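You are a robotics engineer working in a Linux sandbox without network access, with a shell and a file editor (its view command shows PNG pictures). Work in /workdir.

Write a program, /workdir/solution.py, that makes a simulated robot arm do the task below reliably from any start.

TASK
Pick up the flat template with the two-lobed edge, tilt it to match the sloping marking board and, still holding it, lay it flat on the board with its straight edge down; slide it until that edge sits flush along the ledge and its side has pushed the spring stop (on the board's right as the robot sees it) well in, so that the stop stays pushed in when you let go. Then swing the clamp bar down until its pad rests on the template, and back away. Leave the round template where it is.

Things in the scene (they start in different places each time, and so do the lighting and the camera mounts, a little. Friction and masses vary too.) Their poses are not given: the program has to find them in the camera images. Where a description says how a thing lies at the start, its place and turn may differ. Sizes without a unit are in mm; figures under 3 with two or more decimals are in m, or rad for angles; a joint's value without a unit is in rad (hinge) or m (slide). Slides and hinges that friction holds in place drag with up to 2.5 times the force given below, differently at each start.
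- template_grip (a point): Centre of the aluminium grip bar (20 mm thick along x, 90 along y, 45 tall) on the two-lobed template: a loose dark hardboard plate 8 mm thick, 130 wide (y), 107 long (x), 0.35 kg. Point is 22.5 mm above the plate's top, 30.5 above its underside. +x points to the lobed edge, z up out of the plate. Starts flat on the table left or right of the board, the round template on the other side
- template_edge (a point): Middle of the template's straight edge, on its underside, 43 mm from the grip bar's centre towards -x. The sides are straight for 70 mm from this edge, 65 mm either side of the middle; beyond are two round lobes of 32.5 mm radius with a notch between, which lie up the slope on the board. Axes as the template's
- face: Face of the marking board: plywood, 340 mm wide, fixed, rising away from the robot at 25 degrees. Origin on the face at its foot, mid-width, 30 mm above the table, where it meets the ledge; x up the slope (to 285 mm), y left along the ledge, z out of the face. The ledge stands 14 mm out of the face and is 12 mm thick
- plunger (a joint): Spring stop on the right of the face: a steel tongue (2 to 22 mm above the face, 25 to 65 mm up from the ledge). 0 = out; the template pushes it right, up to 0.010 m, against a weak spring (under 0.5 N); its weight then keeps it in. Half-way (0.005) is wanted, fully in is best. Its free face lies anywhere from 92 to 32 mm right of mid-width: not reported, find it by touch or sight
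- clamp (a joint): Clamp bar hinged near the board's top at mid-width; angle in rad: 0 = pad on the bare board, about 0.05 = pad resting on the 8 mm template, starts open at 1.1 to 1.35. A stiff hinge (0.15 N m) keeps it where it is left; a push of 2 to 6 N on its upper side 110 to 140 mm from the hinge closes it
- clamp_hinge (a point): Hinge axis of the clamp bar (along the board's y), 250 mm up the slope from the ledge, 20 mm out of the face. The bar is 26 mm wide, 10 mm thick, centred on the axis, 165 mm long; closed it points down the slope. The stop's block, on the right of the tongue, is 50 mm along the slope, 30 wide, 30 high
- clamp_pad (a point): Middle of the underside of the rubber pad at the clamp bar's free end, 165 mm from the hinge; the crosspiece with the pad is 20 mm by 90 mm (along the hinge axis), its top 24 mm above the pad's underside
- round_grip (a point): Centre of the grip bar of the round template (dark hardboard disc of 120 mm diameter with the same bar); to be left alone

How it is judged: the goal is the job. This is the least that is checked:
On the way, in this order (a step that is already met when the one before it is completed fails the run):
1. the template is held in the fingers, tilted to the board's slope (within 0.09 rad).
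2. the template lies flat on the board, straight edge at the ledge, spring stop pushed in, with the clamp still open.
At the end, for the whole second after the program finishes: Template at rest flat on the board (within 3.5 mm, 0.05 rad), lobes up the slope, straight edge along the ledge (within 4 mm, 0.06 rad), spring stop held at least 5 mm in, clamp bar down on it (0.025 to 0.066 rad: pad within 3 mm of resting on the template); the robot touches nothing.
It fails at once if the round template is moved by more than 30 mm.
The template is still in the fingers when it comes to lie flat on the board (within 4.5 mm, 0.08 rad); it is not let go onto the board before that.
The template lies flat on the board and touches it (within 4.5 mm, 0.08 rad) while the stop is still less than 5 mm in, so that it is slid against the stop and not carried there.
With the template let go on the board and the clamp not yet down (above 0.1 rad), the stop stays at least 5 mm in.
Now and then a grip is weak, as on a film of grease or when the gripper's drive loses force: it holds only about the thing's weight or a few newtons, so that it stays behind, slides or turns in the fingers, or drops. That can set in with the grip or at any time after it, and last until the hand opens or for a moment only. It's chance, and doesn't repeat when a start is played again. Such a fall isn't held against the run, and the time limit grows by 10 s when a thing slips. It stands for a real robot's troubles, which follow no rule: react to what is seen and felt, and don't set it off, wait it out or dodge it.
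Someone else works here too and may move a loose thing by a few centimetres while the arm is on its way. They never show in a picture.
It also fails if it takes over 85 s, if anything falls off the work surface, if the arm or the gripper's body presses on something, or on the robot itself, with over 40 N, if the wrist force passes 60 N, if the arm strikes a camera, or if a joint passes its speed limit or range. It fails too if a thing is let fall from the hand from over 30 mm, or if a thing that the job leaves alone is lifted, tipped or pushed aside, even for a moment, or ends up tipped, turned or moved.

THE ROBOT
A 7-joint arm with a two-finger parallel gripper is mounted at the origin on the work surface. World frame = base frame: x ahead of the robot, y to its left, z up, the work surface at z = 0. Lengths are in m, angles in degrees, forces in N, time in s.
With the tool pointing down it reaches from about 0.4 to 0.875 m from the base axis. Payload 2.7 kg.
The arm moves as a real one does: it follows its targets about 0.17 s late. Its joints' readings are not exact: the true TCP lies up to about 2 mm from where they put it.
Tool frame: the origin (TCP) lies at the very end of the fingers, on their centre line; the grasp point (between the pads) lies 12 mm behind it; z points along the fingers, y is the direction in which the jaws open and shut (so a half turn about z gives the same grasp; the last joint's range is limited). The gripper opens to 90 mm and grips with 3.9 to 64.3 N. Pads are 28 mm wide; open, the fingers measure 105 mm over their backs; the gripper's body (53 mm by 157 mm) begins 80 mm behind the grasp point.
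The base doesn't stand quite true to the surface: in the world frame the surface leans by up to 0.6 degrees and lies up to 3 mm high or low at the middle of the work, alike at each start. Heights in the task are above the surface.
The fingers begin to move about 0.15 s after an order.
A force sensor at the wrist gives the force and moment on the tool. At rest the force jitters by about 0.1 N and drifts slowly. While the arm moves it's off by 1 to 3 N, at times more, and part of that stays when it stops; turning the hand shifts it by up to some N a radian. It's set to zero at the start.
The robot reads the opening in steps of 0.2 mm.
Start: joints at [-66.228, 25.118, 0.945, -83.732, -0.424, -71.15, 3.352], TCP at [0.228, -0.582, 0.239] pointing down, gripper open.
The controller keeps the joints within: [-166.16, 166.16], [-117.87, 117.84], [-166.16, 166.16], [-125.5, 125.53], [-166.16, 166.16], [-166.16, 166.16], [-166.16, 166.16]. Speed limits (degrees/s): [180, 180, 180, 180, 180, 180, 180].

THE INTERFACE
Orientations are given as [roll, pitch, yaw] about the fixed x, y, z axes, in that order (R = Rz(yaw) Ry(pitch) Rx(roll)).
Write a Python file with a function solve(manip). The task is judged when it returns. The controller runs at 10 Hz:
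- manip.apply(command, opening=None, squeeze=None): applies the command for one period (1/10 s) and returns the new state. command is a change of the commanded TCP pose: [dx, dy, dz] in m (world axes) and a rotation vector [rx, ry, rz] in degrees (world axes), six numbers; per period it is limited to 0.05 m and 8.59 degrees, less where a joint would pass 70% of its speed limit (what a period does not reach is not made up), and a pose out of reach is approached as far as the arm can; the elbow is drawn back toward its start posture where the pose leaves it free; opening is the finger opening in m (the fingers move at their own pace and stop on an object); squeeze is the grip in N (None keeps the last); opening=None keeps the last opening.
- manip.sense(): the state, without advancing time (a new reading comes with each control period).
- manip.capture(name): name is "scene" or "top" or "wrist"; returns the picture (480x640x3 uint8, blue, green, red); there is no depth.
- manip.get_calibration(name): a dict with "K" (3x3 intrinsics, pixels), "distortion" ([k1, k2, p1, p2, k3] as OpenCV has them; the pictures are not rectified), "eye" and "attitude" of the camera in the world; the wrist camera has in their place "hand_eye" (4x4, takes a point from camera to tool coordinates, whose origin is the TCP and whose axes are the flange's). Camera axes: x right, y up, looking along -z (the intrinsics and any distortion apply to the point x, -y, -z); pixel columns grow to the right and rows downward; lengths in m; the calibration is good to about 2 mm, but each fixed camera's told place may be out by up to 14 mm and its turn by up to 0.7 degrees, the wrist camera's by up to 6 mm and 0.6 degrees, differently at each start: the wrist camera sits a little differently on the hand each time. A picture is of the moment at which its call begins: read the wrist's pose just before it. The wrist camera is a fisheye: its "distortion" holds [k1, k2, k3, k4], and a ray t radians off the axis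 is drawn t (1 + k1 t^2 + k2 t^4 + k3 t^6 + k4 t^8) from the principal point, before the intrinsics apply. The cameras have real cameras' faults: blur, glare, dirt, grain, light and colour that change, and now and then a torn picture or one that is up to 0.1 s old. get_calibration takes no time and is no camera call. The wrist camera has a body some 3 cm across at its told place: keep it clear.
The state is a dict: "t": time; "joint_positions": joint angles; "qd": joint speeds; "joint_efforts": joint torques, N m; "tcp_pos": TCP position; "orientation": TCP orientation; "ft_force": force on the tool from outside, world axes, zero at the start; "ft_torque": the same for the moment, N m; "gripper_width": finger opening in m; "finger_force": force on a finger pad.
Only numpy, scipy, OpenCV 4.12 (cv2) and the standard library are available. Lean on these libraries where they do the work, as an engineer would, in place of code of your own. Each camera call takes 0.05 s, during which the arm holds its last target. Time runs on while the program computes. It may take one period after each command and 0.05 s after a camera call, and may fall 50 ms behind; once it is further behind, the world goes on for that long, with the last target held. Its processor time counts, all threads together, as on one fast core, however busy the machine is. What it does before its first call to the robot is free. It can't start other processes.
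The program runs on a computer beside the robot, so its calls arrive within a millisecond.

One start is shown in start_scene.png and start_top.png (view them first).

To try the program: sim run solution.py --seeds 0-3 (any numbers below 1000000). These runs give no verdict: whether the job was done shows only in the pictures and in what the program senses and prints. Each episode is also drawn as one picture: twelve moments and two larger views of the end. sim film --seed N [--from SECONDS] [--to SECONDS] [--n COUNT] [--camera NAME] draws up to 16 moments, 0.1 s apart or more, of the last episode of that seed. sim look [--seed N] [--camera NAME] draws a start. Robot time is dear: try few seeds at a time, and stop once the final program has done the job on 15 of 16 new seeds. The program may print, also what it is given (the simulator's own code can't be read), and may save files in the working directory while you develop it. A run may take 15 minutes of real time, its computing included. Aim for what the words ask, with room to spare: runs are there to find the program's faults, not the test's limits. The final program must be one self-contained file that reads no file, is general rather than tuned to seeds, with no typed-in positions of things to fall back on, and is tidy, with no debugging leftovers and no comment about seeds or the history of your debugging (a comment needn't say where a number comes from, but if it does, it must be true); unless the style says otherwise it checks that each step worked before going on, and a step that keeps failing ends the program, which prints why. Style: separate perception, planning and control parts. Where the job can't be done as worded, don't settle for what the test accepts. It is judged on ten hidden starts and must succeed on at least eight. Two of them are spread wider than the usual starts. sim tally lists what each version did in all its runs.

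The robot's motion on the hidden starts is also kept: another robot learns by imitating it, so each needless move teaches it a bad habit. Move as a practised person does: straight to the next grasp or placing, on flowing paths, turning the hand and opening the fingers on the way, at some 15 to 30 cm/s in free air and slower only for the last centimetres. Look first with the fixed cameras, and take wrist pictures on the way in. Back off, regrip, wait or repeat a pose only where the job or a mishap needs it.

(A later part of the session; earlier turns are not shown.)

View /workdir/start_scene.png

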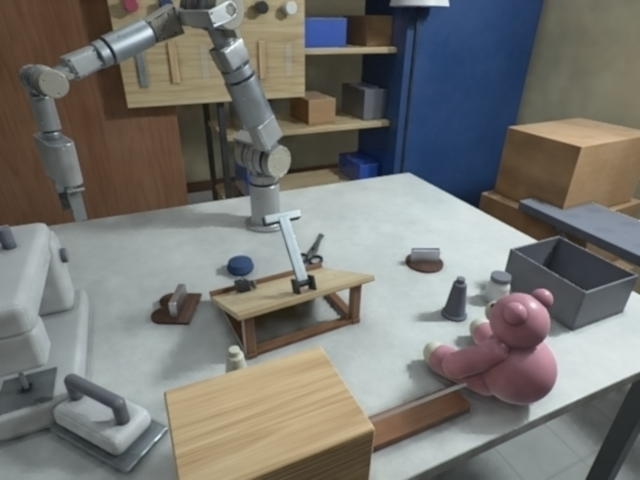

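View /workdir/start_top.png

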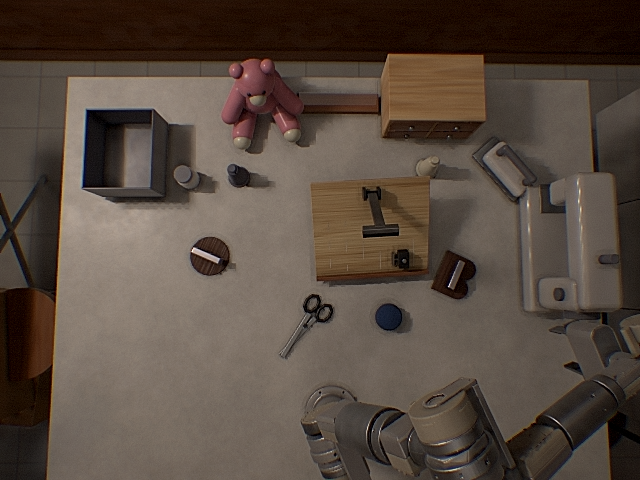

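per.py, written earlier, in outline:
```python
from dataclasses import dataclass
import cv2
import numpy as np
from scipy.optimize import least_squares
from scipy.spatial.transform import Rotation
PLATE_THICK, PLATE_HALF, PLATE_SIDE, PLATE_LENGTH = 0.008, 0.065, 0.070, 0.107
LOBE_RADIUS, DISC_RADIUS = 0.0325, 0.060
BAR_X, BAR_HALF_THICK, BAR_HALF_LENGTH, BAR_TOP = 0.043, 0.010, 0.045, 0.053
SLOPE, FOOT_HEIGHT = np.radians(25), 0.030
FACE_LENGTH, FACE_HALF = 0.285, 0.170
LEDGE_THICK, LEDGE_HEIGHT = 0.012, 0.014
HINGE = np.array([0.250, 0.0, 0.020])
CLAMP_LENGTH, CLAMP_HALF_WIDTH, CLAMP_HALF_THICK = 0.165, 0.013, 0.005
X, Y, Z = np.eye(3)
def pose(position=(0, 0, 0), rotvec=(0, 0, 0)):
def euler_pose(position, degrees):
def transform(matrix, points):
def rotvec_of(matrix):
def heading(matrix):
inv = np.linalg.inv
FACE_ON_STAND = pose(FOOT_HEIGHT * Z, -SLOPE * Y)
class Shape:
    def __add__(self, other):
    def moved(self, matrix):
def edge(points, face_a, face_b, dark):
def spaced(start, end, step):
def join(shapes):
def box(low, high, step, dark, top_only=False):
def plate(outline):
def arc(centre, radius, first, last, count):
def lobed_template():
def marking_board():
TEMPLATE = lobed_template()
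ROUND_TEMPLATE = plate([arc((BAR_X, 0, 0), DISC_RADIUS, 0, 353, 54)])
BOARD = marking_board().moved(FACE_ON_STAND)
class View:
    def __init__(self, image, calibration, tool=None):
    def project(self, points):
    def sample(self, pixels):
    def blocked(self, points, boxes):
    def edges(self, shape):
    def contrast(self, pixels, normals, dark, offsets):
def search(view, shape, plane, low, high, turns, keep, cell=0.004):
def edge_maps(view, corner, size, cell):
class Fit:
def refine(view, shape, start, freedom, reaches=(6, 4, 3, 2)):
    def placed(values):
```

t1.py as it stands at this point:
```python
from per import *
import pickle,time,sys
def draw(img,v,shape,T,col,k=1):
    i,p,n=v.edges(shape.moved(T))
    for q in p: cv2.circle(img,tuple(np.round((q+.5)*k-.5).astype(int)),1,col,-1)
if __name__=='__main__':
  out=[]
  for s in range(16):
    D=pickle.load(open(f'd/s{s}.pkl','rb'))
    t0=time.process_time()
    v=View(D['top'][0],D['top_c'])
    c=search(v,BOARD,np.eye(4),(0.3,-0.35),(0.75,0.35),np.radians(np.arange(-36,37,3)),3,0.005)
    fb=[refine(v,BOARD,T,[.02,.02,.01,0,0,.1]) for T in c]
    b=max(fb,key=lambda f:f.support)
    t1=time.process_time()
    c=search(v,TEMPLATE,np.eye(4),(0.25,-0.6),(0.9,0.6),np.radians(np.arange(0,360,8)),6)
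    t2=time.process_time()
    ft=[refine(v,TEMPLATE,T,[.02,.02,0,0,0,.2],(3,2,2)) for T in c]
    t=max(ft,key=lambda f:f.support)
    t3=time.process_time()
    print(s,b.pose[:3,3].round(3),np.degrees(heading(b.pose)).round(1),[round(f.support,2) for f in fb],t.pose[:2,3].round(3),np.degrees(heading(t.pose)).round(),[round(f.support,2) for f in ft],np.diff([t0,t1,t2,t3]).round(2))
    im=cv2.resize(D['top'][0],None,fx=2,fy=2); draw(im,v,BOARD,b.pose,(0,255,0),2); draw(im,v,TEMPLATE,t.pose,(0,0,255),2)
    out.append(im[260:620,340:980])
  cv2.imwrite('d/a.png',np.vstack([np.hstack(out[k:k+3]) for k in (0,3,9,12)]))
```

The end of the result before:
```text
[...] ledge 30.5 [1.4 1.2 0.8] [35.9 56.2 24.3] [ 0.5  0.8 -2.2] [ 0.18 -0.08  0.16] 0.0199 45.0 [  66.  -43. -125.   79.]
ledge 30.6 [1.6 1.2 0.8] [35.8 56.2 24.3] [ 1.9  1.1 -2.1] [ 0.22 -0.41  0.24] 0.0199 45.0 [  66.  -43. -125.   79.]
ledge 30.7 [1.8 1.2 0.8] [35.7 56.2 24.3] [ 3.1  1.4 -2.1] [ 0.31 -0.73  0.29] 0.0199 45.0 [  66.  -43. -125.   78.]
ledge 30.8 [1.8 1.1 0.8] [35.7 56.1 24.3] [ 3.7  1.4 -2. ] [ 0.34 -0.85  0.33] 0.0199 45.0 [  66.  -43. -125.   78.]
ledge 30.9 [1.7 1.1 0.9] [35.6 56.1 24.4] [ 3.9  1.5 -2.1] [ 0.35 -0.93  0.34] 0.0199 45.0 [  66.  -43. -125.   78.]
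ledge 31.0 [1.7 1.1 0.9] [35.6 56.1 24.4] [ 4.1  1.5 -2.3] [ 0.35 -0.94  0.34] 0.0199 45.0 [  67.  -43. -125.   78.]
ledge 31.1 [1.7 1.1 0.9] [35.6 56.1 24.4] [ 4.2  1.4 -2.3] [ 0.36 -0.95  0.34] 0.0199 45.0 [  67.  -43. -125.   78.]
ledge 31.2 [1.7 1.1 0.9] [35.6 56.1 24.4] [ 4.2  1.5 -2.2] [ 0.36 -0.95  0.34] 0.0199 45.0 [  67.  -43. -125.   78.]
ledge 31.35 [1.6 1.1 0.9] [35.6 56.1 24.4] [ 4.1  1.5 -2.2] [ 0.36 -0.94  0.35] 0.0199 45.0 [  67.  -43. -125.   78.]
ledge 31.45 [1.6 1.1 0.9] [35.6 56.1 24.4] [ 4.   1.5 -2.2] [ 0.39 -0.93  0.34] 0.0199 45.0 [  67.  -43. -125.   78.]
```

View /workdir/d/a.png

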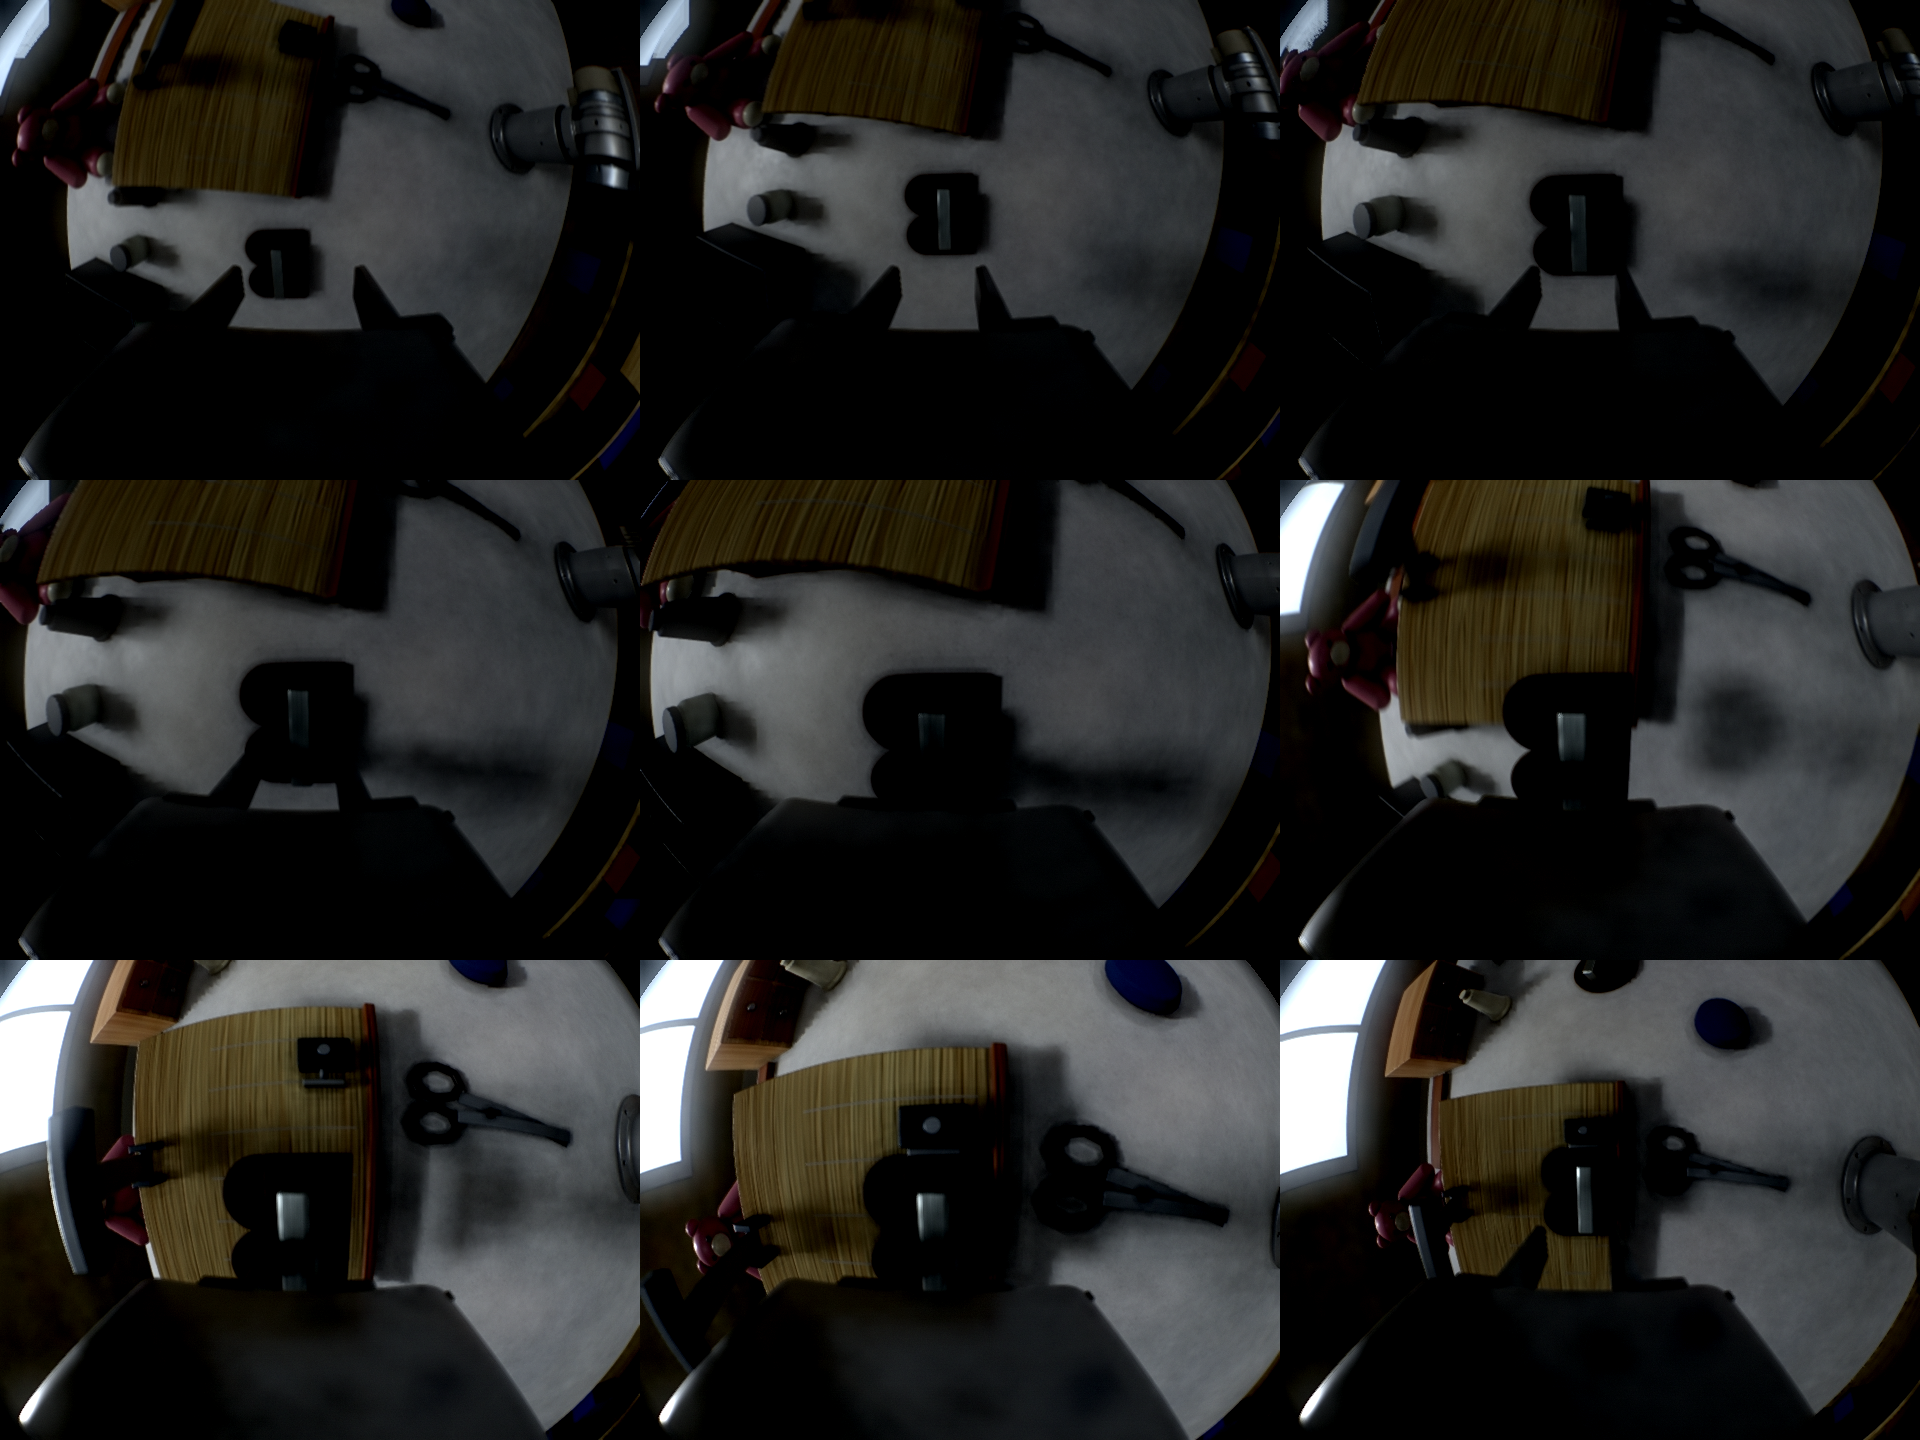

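```bash
cd /workdir; cat > arm.py <<'E'
from per import *
np.set_printoptions(suppress=True,linewidth=200,precision=3)
AX=np.array([Z,Y,Z,-Y,Z,-Y,Z]); PT=np.array([[0,0,0],[0,0,.2588],[0,.0707,0],[0,0,.7581],[0,.0109,0],[0,0,1.1923],[0,-.0328,0]])
M=pose((0,-.0328,1.524),np.pi*Z)
LIM=np.radians([166.16,117.85,166.16,125.5,166.16,166.16,166.16]); Q0=np.radians([-66.228, 25.118, 0.945, -83.732, -0.424, -71.15, 3.352])
def fk(q):
    T=np.eye(4); a=[];p=[]
    for j in range(7):
        a.append(T[:3,:3]@AX[j]); p.append(transform(T,PT[j]))
        A=pose(rotvec=q[j]*AX[j]); A[:3,3]=PT[j]-A[:3,:3]@PT[j]; T=T@A
    T=T@M; a=np.array(a)
    return T,np.vstack([np.cross(a,T[:3,3]-np.array(p)).T,a.T])
def err(q,G):
    T=fk(q)[0]; return np.r_[T[:3,3]-G[:3,3],0.3*rotvec_of(T@inv(G))]
if __name__=='__main__':
  for side in (-1,1):
   for roll in (0,15,25):
    for y in (0,0.06,-0.06,0.12,-0.12):
      row=[]
      for x in (0.40,0.42,0.44,0.46,0.48,0.50,0.52):
        G=pose((x,y,0))@FACE_ON_STAND@pose((BAR_X,0,0.034),-np.radians(roll)*(1 if y>=0 else -1)*X)@pose((0,0,-.012),side*np.pi/2*Z)@pose(rotvec=np.pi*X)
        best=None
        for sw in (-1,1):
            q0=np.radians([sw*30,20,-sw*30,-120,0,-20,-side*90])
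            r=least_squares(lambda q:np.r_[err(q,G),0.002*q[[2,4]]],q0,bounds=(-LIM,LIM))
            row.append('%4.0f/%4.0f(%2.0f)'%(np.degrees(r.x[2]),np.degrees(r.x[4]),1000*np.linalg.norm(err(r.x,G))))
        row.append('|')
      print(side,roll,y,*row)
   break
E
python3 arm.py
```

```text
-1 0 0  -82/  91(19)  -82/  91(19) |  -80/  93( 6)  -80/  93( 6) |  -52/  73( 0)  -52/  73( 0) |  -35/  53( 0)  -35/  53( 0) |  -23/  36( 0)  -23/  36( 0) |  -14/  19( 0)  -14/  19( 0) |   -7/   3( 0)   -7/   3( 0) |
-1 0 0.06  -83/  91(15)  -83/  91(15) |  -78/  91( 2)  -78/  91( 2) |  -49/  63( 0)  -49/  63( 0) |  -36/  43( 0)  -36/  43( 0) |  -26/  25( 0)  -26/  25( 0) |  -18/   8( 0)  -18/   8( 0) |  -12/  -4( 0)  -12/  -4( 0) |
-1 0 -0.06  -82/  93(15)  -82/  93(15) |  -77/  93( 2)  -77/  93( 2) |  -45/  70( 0)  -45/  70( 0) |  -28/  53( 0)  -29/  53( 0) |  -17/  38( 0)  -17/  38( 0) |   -7/  23( 0)   -7/  23( 0) |    1/   7( 0)    1/   7( 0) |
-1 0 0.12  -80/  89( 4)  -80/  89( 4) |  -55/  63( 0)  -55/  63( 0) |  -42/  41( 0)  -42/  41( 0) |  -34/  23( 0)  -34/  23( 0) |  -26/   6( 0)  -26/   6( 0) |  -20/  -7( 0)  -20/  -7( 0) |  -18/  -6( 0)  -18/  -6( 0) |
-1 0 -0.12  -78/  93( 3)  -78/  93( 3) |  -48/  74( 0)  -48/  74( 0) |  -30/  60( 0)  -30/  60( 0) |  -16/  47( 0)  -16/  47( 0) |   -5/  34( 0)   -5/  34( 0) |    4/  20( 0)    4/  20( 0) |   11/   7( 0)   11/   7( 0) |
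-1 15 0  -85/  87(11)  -85/  87(11) |  -72/  76( 1)  -72/  76( 1) |  -56/  45( 0)  -56/  45( 0) |  -49/  22( 0)  -49/  22( 0) |  -43/   0( 0)  -43/   0( 0) |  -39/  -8( 0)  -39/  -8( 0) |  -37/  -9( 0)  -37/  -9( 0) |
-1 15 0.06  -73/  70( 0)  -73/  70( 0) |  -60/  42( 0)  -60/  42( 0) |  -52/  20( 0)  -52/  20( 0) |  -46/  -0( 0)  -46/  -0( 0) |  -41/ -11( 0)  -41/ -11( 0) |  -40/ -11( 0)  -40/ -11( 0) |  -38/ -12( 0)  -38/ -12( 0) |
-1 15 -0.06  -59/  83( 0)  -59/  83( 0) |  -35/  71( 0)  -35/  71( 0) |  -18/  63( 0)  -18/  63( 0) |   -3/  56( 0)   -3/  56( 0) |   11/  48( 0)   11/  48( 0) |   24/  39( 0)   24/  39( 0) |   25/  35( 0)   25/  35( 0) |
-1 15 0.12  -57/  25( 0)  -57/  25( 0) |  -51/   7( 0)  -51/   7( 0) |  -44/ -11( 0)  -44/ -11( 0) |  -41/ -14( 0)  -41/ -14( 0) |  -40/ -14( 0)  -40/ -14( 0) |  -38/ -15( 0)  -38/ -15( 0) |  -36/ -15( 0)  -36/ -15( 0) |
-1 15 -0.12  -24/  63( 0)  -24/  63( 0) |  -10/  57( 0)  -10/  57( 0) |    4/  51( 0)    4/  51( 0) |   16/  44( 0)   16/  44( 0) |   21/  40( 0)   21/  40( 0) |   22/  38( 0)   22/  38( 0) |   23/  35( 0)   23/  35( 0) |
-1 25 0  -77/  71( 1)  -77/  71( 1) |  -63/  40( 0)  -63/  40( 0) |  -56/  17( 0)  -56/  17( 0) |  -51/  -4( 0)  -51/  -4( 0) |  -49/ -11( 0)  -49/ -11( 0) |  -47/ -11( 0)  -47/ -11( 0) |  -46/ -12( 0)  -46/ -12( 0) |
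-1 25 0.06  -61/  26( 0)  -61/  26( 0) |  -55/   6( 0)  -55/   6( 0) |  -49/ -13( 0)  -49/ -13( 0) |  -47/ -15( 0)  -47/ -15( 0) |  -46/ -15( 0)  -46/ -15( 0) |  -45/ -16( 0)  -45/ -16( 0) |  -43/ -16( 0)  -43/ -16( 0) |
-1 25 -0.06  -25/  67( 0)  -25/  67( 0) |   -9/  62( 0)   -9/  62( 0) |    5/  57( 0)    5/  57( 0) |   18/  52( 0)   18/  52( 0) |   20/  50( 0)   20/  50( 0) |   22/  48( 0)   22/  48( 0) |   23/  45( 0)   23/  45( 0) |
-1 25 0.12  -47/ -14( 0)  -47/ -14( 0) |  -44/ -21( 0)  -44/ -21( 0) |  -43/ -20( 0)  -43/ -20( 0) |  -42/ -20( 0)  -42/ -20( 0) |  -41/ -20( 0)  -41/ -20( 0) |  -40/ -20( 0)  -40/ -20( 0) |  -39/ -21( 0)  -39/ -21( 0) |
-1 25 -0.12    5/  52( 0)    5/  52( 0) |   16/  48( 0)   16/  48( 0) |   17/  47( 0)   17/  47( 0) |   19/  46( 0)   19/  46( 0) |   20/  45( 0)   20/  45( 0) |   21/  43( 0)   21/  43( 0) |   22/  41( 0)   22/  41( 0) |
```

```bash
cd /workdir; cat > t2.py <<'E'
from per import *
from t1 import draw
import pickle,time
np.set_printoptions(suppress=True,linewidth=200,precision=1)
D=pickle.load(open('d/ex1.pkl','rb')); cal=D['cal']; B=D['F']@inv(FACE_ON_STAND)
nom=inv(pose((BAR_X,0,.022),-np.pi/2*Z)@pose(rotvec=np.pi*X))
out=[]
def d(A,B):
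    E=inv(A)@B; return np.r_[E[:3,3]*1000,np.degrees(rotvec_of(E))]
for i,(tag,t,T,im) in enumerate(D['PIC']):
    t0=time.process_time()
    v=View(im,cal,T); w=0.02 if 16<=i<28 else 0.06
    v.hiding=[(T,np.array([-.0265,-.0785,-.16]),np.array([.0265,.0785,-.092])),(T,np.array([-.014,w/2,-.092]),np.array([.014,w/2+.02,0])),(T,np.array([-.014,-w/2-.02,-.092]),np.array([.014,-w/2,0]))]
    t1=time.process_time()
    c=search(v,BOARD,D['b'],(-.04,-.04),(.04,.04),np.radians([-1.5,0,1.5]),2,0.005)
    t2=time.process_time()
    fb=max([refine(v,BOARD,P,[.02,.02,.01,0,0,.05],(8,5,3,2)) for P in c],key=lambda f:f.support)
    f6=refine(v,BOARD,fb.pose,[.01,.01,.01,.01,.01,.02],(3,2))
    t3=time.process_time()
    if i<16: ft=max([refine(v,TEMPLATE,P,[.02,.02,0.003,0,0,.2]) for P in search(v,TEMPLATE,D['t'],(-.06,-.06),(.06,.06),np.radians(np.arange(-24,25,8)),2)],key=lambda f:f.support); r=d(D['t'],ft.pose)
    elif i<28: ft=refine(v,TEMPLATE,T@nom,[.01,.01,.01,.1,0,.02],(10,6,3,2)); r=d(T@nom,ft.pose)
    else: ft=refine(v,TEMPLATE,D['F']@pose((0,-.016,0)),[.01,.01,.01,.02,0,.05],(10,6,3,2)); r=d(D['F'],ft.pose)
    print(i,tag,'B %.2f %d'%(fb.support,fb.count),d(D['F'],fb.pose@FACE_ON_STAND)[[0,1,2,5]],'%.2f'%f6.support,d(D['F'],f6.pose@FACE_ON_STAND),'T %.2f %d'%(ft.support,ft.count),r,np.diff([t0,t1,t2,t3,time.process_time()])*1000)
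    im=(255*(im/255)**.5).astype(np.uint8); draw(im,v,BOARD,fb.pose,(0,255,0)); draw(im,v,TEMPLATE,ft.pose,(0,0,255)); out.append(im)
cv2.imwrite('d/a.png',np.vstack([np.hstack([out[i] for i in r]) for r in ((6,11,21),(24,27,30))]))
E
OMP_NUM_THREADS=1 python3 t2.py
```

View /workdir/d/a.png

```text
0 appr B 0.00 3 [ 13.3 -27.  -11.7  -1.6] 0.00 [ 13.3 -27.  -11.7  -0.7  -0.   -1.6] T 0.00 0 [-60. -60.   0.   0.   0. -24.] [ 6.8 21.5  1.6  6.6]
1 appr B 0.00 7 [  8.7 -27.   -9.6  -0.2] 0.00 [  8.7 -27.   -9.6  -0.1  -0.   -0.2] T 0.00 0 [ 56. -60.   0.   0.   0.  -8.] [ 3.2 18.8  1.6  6. ]
2 appr B 0.60 15 [  7.9 -20.9  -7.9  -3. ] 0.53 [  8.1 -21.   -7.8  -1.4   0.   -3. ] T 0.00 0 [12. 36.  0.  0.  0. 24.] [ 1.4 16.3 16.9  5.5]
3 appr B 0.95 20 [ 7.6 19.1 -5.3 -7. ] 0.95 [ 7.4 19.7 -5.1 -3.3  0.  -7.2] T 0.00 0 [48.  4.  0.  0.  0. -8.] [ 1.8 16.7 24.5  5.3]
4 appr B 0.81 52 [-0.2 10.3 -1.3 -0.3] 0.83 [-1.9  9.1  1.  -0.2 -0.  -0.3] T 0.00 0 [-20. -32.   0.   0.   0. -24.] [ 1.3 16.3 26.8  5.7]
5 appr B 0.78 64 [-20.8  -4.1  23.    1. ] 0.78 [-21.   -3.9  23.5   1.3  -0.    1. ] T 0.00 0 [-60. -60.   0.   0.   0. -24.] [ 1.5 17.1 27.   5.9]
6 appr B 0.78 94 [13.8 14.5 -9.9  0.1] 0.78 [16.5 15.7 11.2  0.4  4.9  0.1] T 0.00 0 [-56.   0.   0.   0.   0.  -8.] [ 1.6 18.3 30.7  6.1]
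7 appr B 0.68 131 [ -1.9  18.  -11.8   1.1] 0.65 [ -2.5  16.8 -15.6   0.6  -1.1   1.4] T 0.65 23 [  4.2 -33.1  -0.4   0.    0.    9.7] [ 1.6 17.3 32.2 14.1]
8 appr B 0.61 112 [-5.7 -2.1  1.4  0.7] 0.67 [-10.5  -1.7 -10.6   0.4  -5.4   0.4] T 0.74 70 [-1.4  0.8 -1.1  0.   0.   0.3] [ 1.5 18.2 30.4 25.9]
9 appr B 0.76 91 [-3.5  1.4  7.   0.2] 0.76 [-3.5  1.5  6.3  0.6  0.1  0.2] T 0.80 89 [-0.2  0.1 -0.2  0.   0.   0.5] [ 1.6 18.4 30.2 26.7]
10 appr B 0.69 80 [-3.9  3.8  5.8  0.2] 0.69 [-3.8  3.8  6.   0.1  0.1  0.2] T 0.79 89 [ 0.5  0.1 -1.5  0.   0.   0.1] [ 1.8 18.1 28.5 25.9]
11 appr B 0.78 68 [ 11.2  -4.8 -18.1   0.7] 0.76 [ 11.1  -5.  -19.2   0.5  -0.2   0.8] T 0.77 86 [ 0.1  0.   0.2  0.   0.  -0. ] [ 1.3 18.1 28.3 27.1]
12 down B 0.76 66 [ 11.3  -4.7 -18.1   0.7] 0.78 [  9.6  -6.2 -24.3   0.5  -1.9   1.1] T 0.73 85 [-0.1 -0.1  0.1  0.   0.   0. ] [ 1.4 20.9 31.3 29.3]
13 down B 0.74 61 [-29.8   2.    9.3   0.8] 0.70 [-29.6   1.9   9.5   0.3   0.1   0.7] T 0.63 68 [-0.6 -0.4  0.9  0.   0.   0.1] [ 1.6 20.2 29.2 28. ]
14 down B 0.74 57 [-22.1   4.1  13.9   0.6] 0.74 [-22.2   4.1  13.7   0.4   0.    0.6] T 0.70 43 [-4.1 -0.2 11.5  0.   0.  -0.8] [ 1.5 19.7 30.9 25.2]
15 down B 0.74 54 [-22.8   4.   13.1   0.5] 0.72 [-22.3   3.7  13.    0.3   0.1   0.6] T 0.60 43 [-2.1 -0.7  3.2  0.   0.  -0. ] [ 1.6 19.2 26.9 26.8]
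16 close B 0.74 54 [-22.    4.   13.    0.5] 0.74 [-21.7   3.9  13.1   0.3   0.    0.6] T 0.67 54 [ 3.7  0.7  2.6 -1.2  0.  -0.4] [ 1.9 19.7 27.1 10.6]
17 lift B 0.67 60 [-29.1   2.    8.8   0.5] 0.68 [-29.4   2.    7.9   0.4  -0.1   0.5] T 0.72 53 [ 4.3  1.1  0.6 -1.  -0.  -0.3] [ 1.7 20.7 28.2 10.6]
18 lift B 0.75 72 [ 2.   0.5 -4.9  0.4] 0.75 [ 1.8  0.6 -5.6  0.3 -0.2  0.4] T 0.89 53 [ 4.9  1.  -1.4 -1.  -0.   0.1] [ 1.9 20.7 31.2 10.2]
19 lift B 0.75 75 [ 1.6  0.3 -5.5  0.4] 0.78 [ 1.2  0.9 -7.4  1.2 -0.   0.3] T 0.89 53 [ 4.9  1.  -1.3 -1.1  0.   0.1] [ 1.5 19.  29.4 11.6]
20 carry B 0.79 78 [-4.7 -0.5  6.1  0.2] 0.77 [-4.5 -0.7  6.6 -0.2  0.   0.3] T 0.91 53 [ 4.8  1.1 -1.4 -1.1  0.   0.1] [ 1.9 20.2 29.8 10.8]
21 carry B 0.58 100 [ -1.3 -16.5   6.4   3.9] 0.57 [ -1.4 -17.1   6.6   1.5  -0.1   4. ] T 0.81 53 [ 4.7  0.2 -1.2 -1.2  0.   0.4] [ 1.9 22.  32.8 10.1]
22 carry B 0.67 99 [-1.3 -1.3  3.8  1.2] 0.73 [-3.2 -3.4 -2.8  0.2 -1.7  1.6] T 0.94 53 [ 4.7  0.5 -1.2 -0.9  0.   0.4] [ 2.  21.2 33.  10.1]
23 carry B 0.78 94 [-4.5  3.1  6.6  0.4] 0.79 [-4.7  2.9  5.5 -0.2 -0.1  0.5] T 0.94 53 [ 4.7  0.3 -1.  -1.1  0.   0.4] [ 1.4 18.3 31.9 10.9]
24 carry B 0.76 90 [-1.7 -1.4  1.1  0.9] 0.76 [-3.  -3.2 -3.   0.3 -1.1  1.2] T 0.59 54 [ 4.1 -1.1  0.6 -1.4 -0.   0.9] [ 2.  19.3 27.6 10.2]
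25 face B 0.71 89 [-1.6 -1.1  0.6  0.7] 0.70 [-2.7 -2.8 -2.8  0.3 -1.   1. ] T 0.67 54 [ 3.9 -1.3  1.2 -1.7  0.   0.8] [ 1.4 19.6 30.8 12. ]
26 ledge B 0.70 87 [-5.5  2.2  4.3  0.6] 0.70 [-6.   1.2  1.8  0.1 -0.6  0.8] T 0.61 54 [ 4.3 -0.8 -0.2 -1.5  0.   0.8] [ 1.6 20.3 29.7 10.6]
27 stop B 0.66 73 [-6.4  0.3  4.6  0.6] 0.73 [-9.2 -2.8 -3.2  0.6 -2.   1.3] T 0.66 53 [ 4.9  1.5 -0.4 -0.6 -0.  -0. ] [ 2.  18.8 25.6 10.6]
28 open B 0.75 68 [-6.2  0.3  4.3  0.6] 0.78 [-8.3 -2.  -1.3  0.3 -1.4  1.2] T 0.70 43 [ -2.1 -12.   -0.4  -0.2  -0.    0.1] [ 1.3 18.6 27.9 10.1]
29 open B 0.78 69 [-11.9   2.2  12.2   0.7] 0.78 [-12.    2.2  11.   -0.2  -0.1   0.7] T 0.70 47 [ -2.7 -13.1   1.6  -0.3   0.    0.9] [ 1.4 15.4 26.9  9.9]
30 open B 0.63 92 [  9.8  -6.8 -12.4   0.9] 0.64 [  9.8  -6.6 -13.7  -0.4  -0.    0.9] T 0.70 83 [ -0.8 -13.    5.4  -1.   -0.    0.5] [ 1.8 18.2 28.5 11.5]
31 open B 0.67 79 [-15.1  -0.1  13.8   1.1] 0.67 [-15.2  -0.2  13.8   0.5  -0.    1.1] T 0.76 89 [ -1.1 -12.9  -0.2  -1.2  -0.    0.7] [ 1.5 16.4 28.9 12.3]
```

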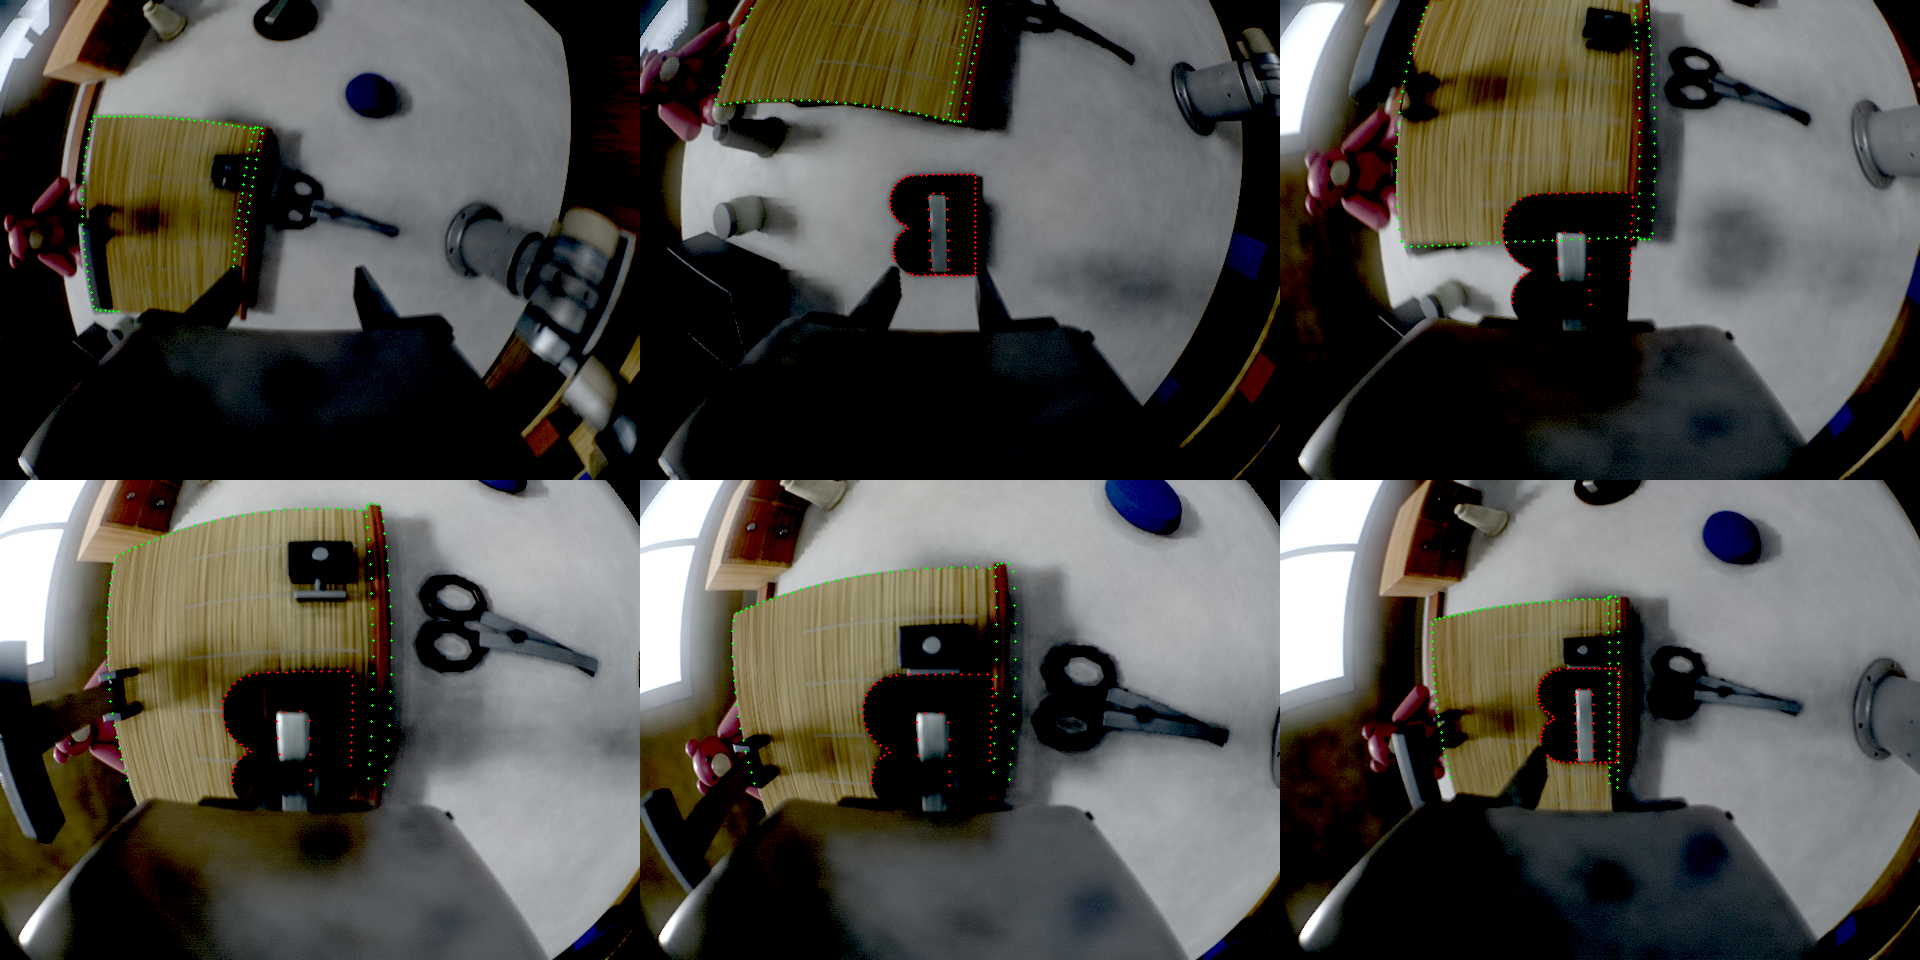

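```bash
cd /workdir; cat > t3.py <<'E'
from per import *
import pickle
np.set_printoptions(suppress=True,linewidth=220,precision=2)
D=pickle.load(open('d/ex1.pkl','rb')); cal=D['cal']
rows=[]
for i in (24,11,30):
    tag,t,T,im=D['PIC'][i]; v=View(im,cal,T)
    f=v.image; 
    r=[(255*(im/255)**.5).astype(np.uint8)]+[cv2.cvtColor(np.clip(a,0,255).astype(np.uint8),cv2.COLOR_GRAY2BGR) for a in (f[...,1]*100+100,f[...,2]*300+128)]
    rows.append(np.hstack([cv2.resize(a[0:260,100:420],None,fx=2,fy=2) for a in r]))
    if i==24: print(v.image[140:150,350:396:2].mean(0).T)
cv2.imwrite('d/a.png',np.vstack(rows))
E
python3 t3.py
```

View /workdir/d/a.png

```text
[[ 4.06  3.8   3.44  3.82  3.85  3.6   3.55  4.    3.72  3.17  3.22  3.19  3.07  3.1   3.09  2.77  2.68  2.77  2.67  2.5   2.7   3.08  3.18]
 [ 0.81  0.94  1.25  0.91  0.87  0.97  1.01  0.7   0.86  1.1   1.21  1.29  1.32  1.44  1.42  0.85  0.59  0.86  0.56  0.05  0.12 -0.1  -0.15]
 [ 0.22  0.27  0.38  0.26  0.26  0.3   0.31  0.22  0.28  0.32  0.35  0.18 -0.22 -0.32 -0.32 -0.41 -0.29 -0.43 -0.28 -0.03 -0.07  0.    0.04]]
```

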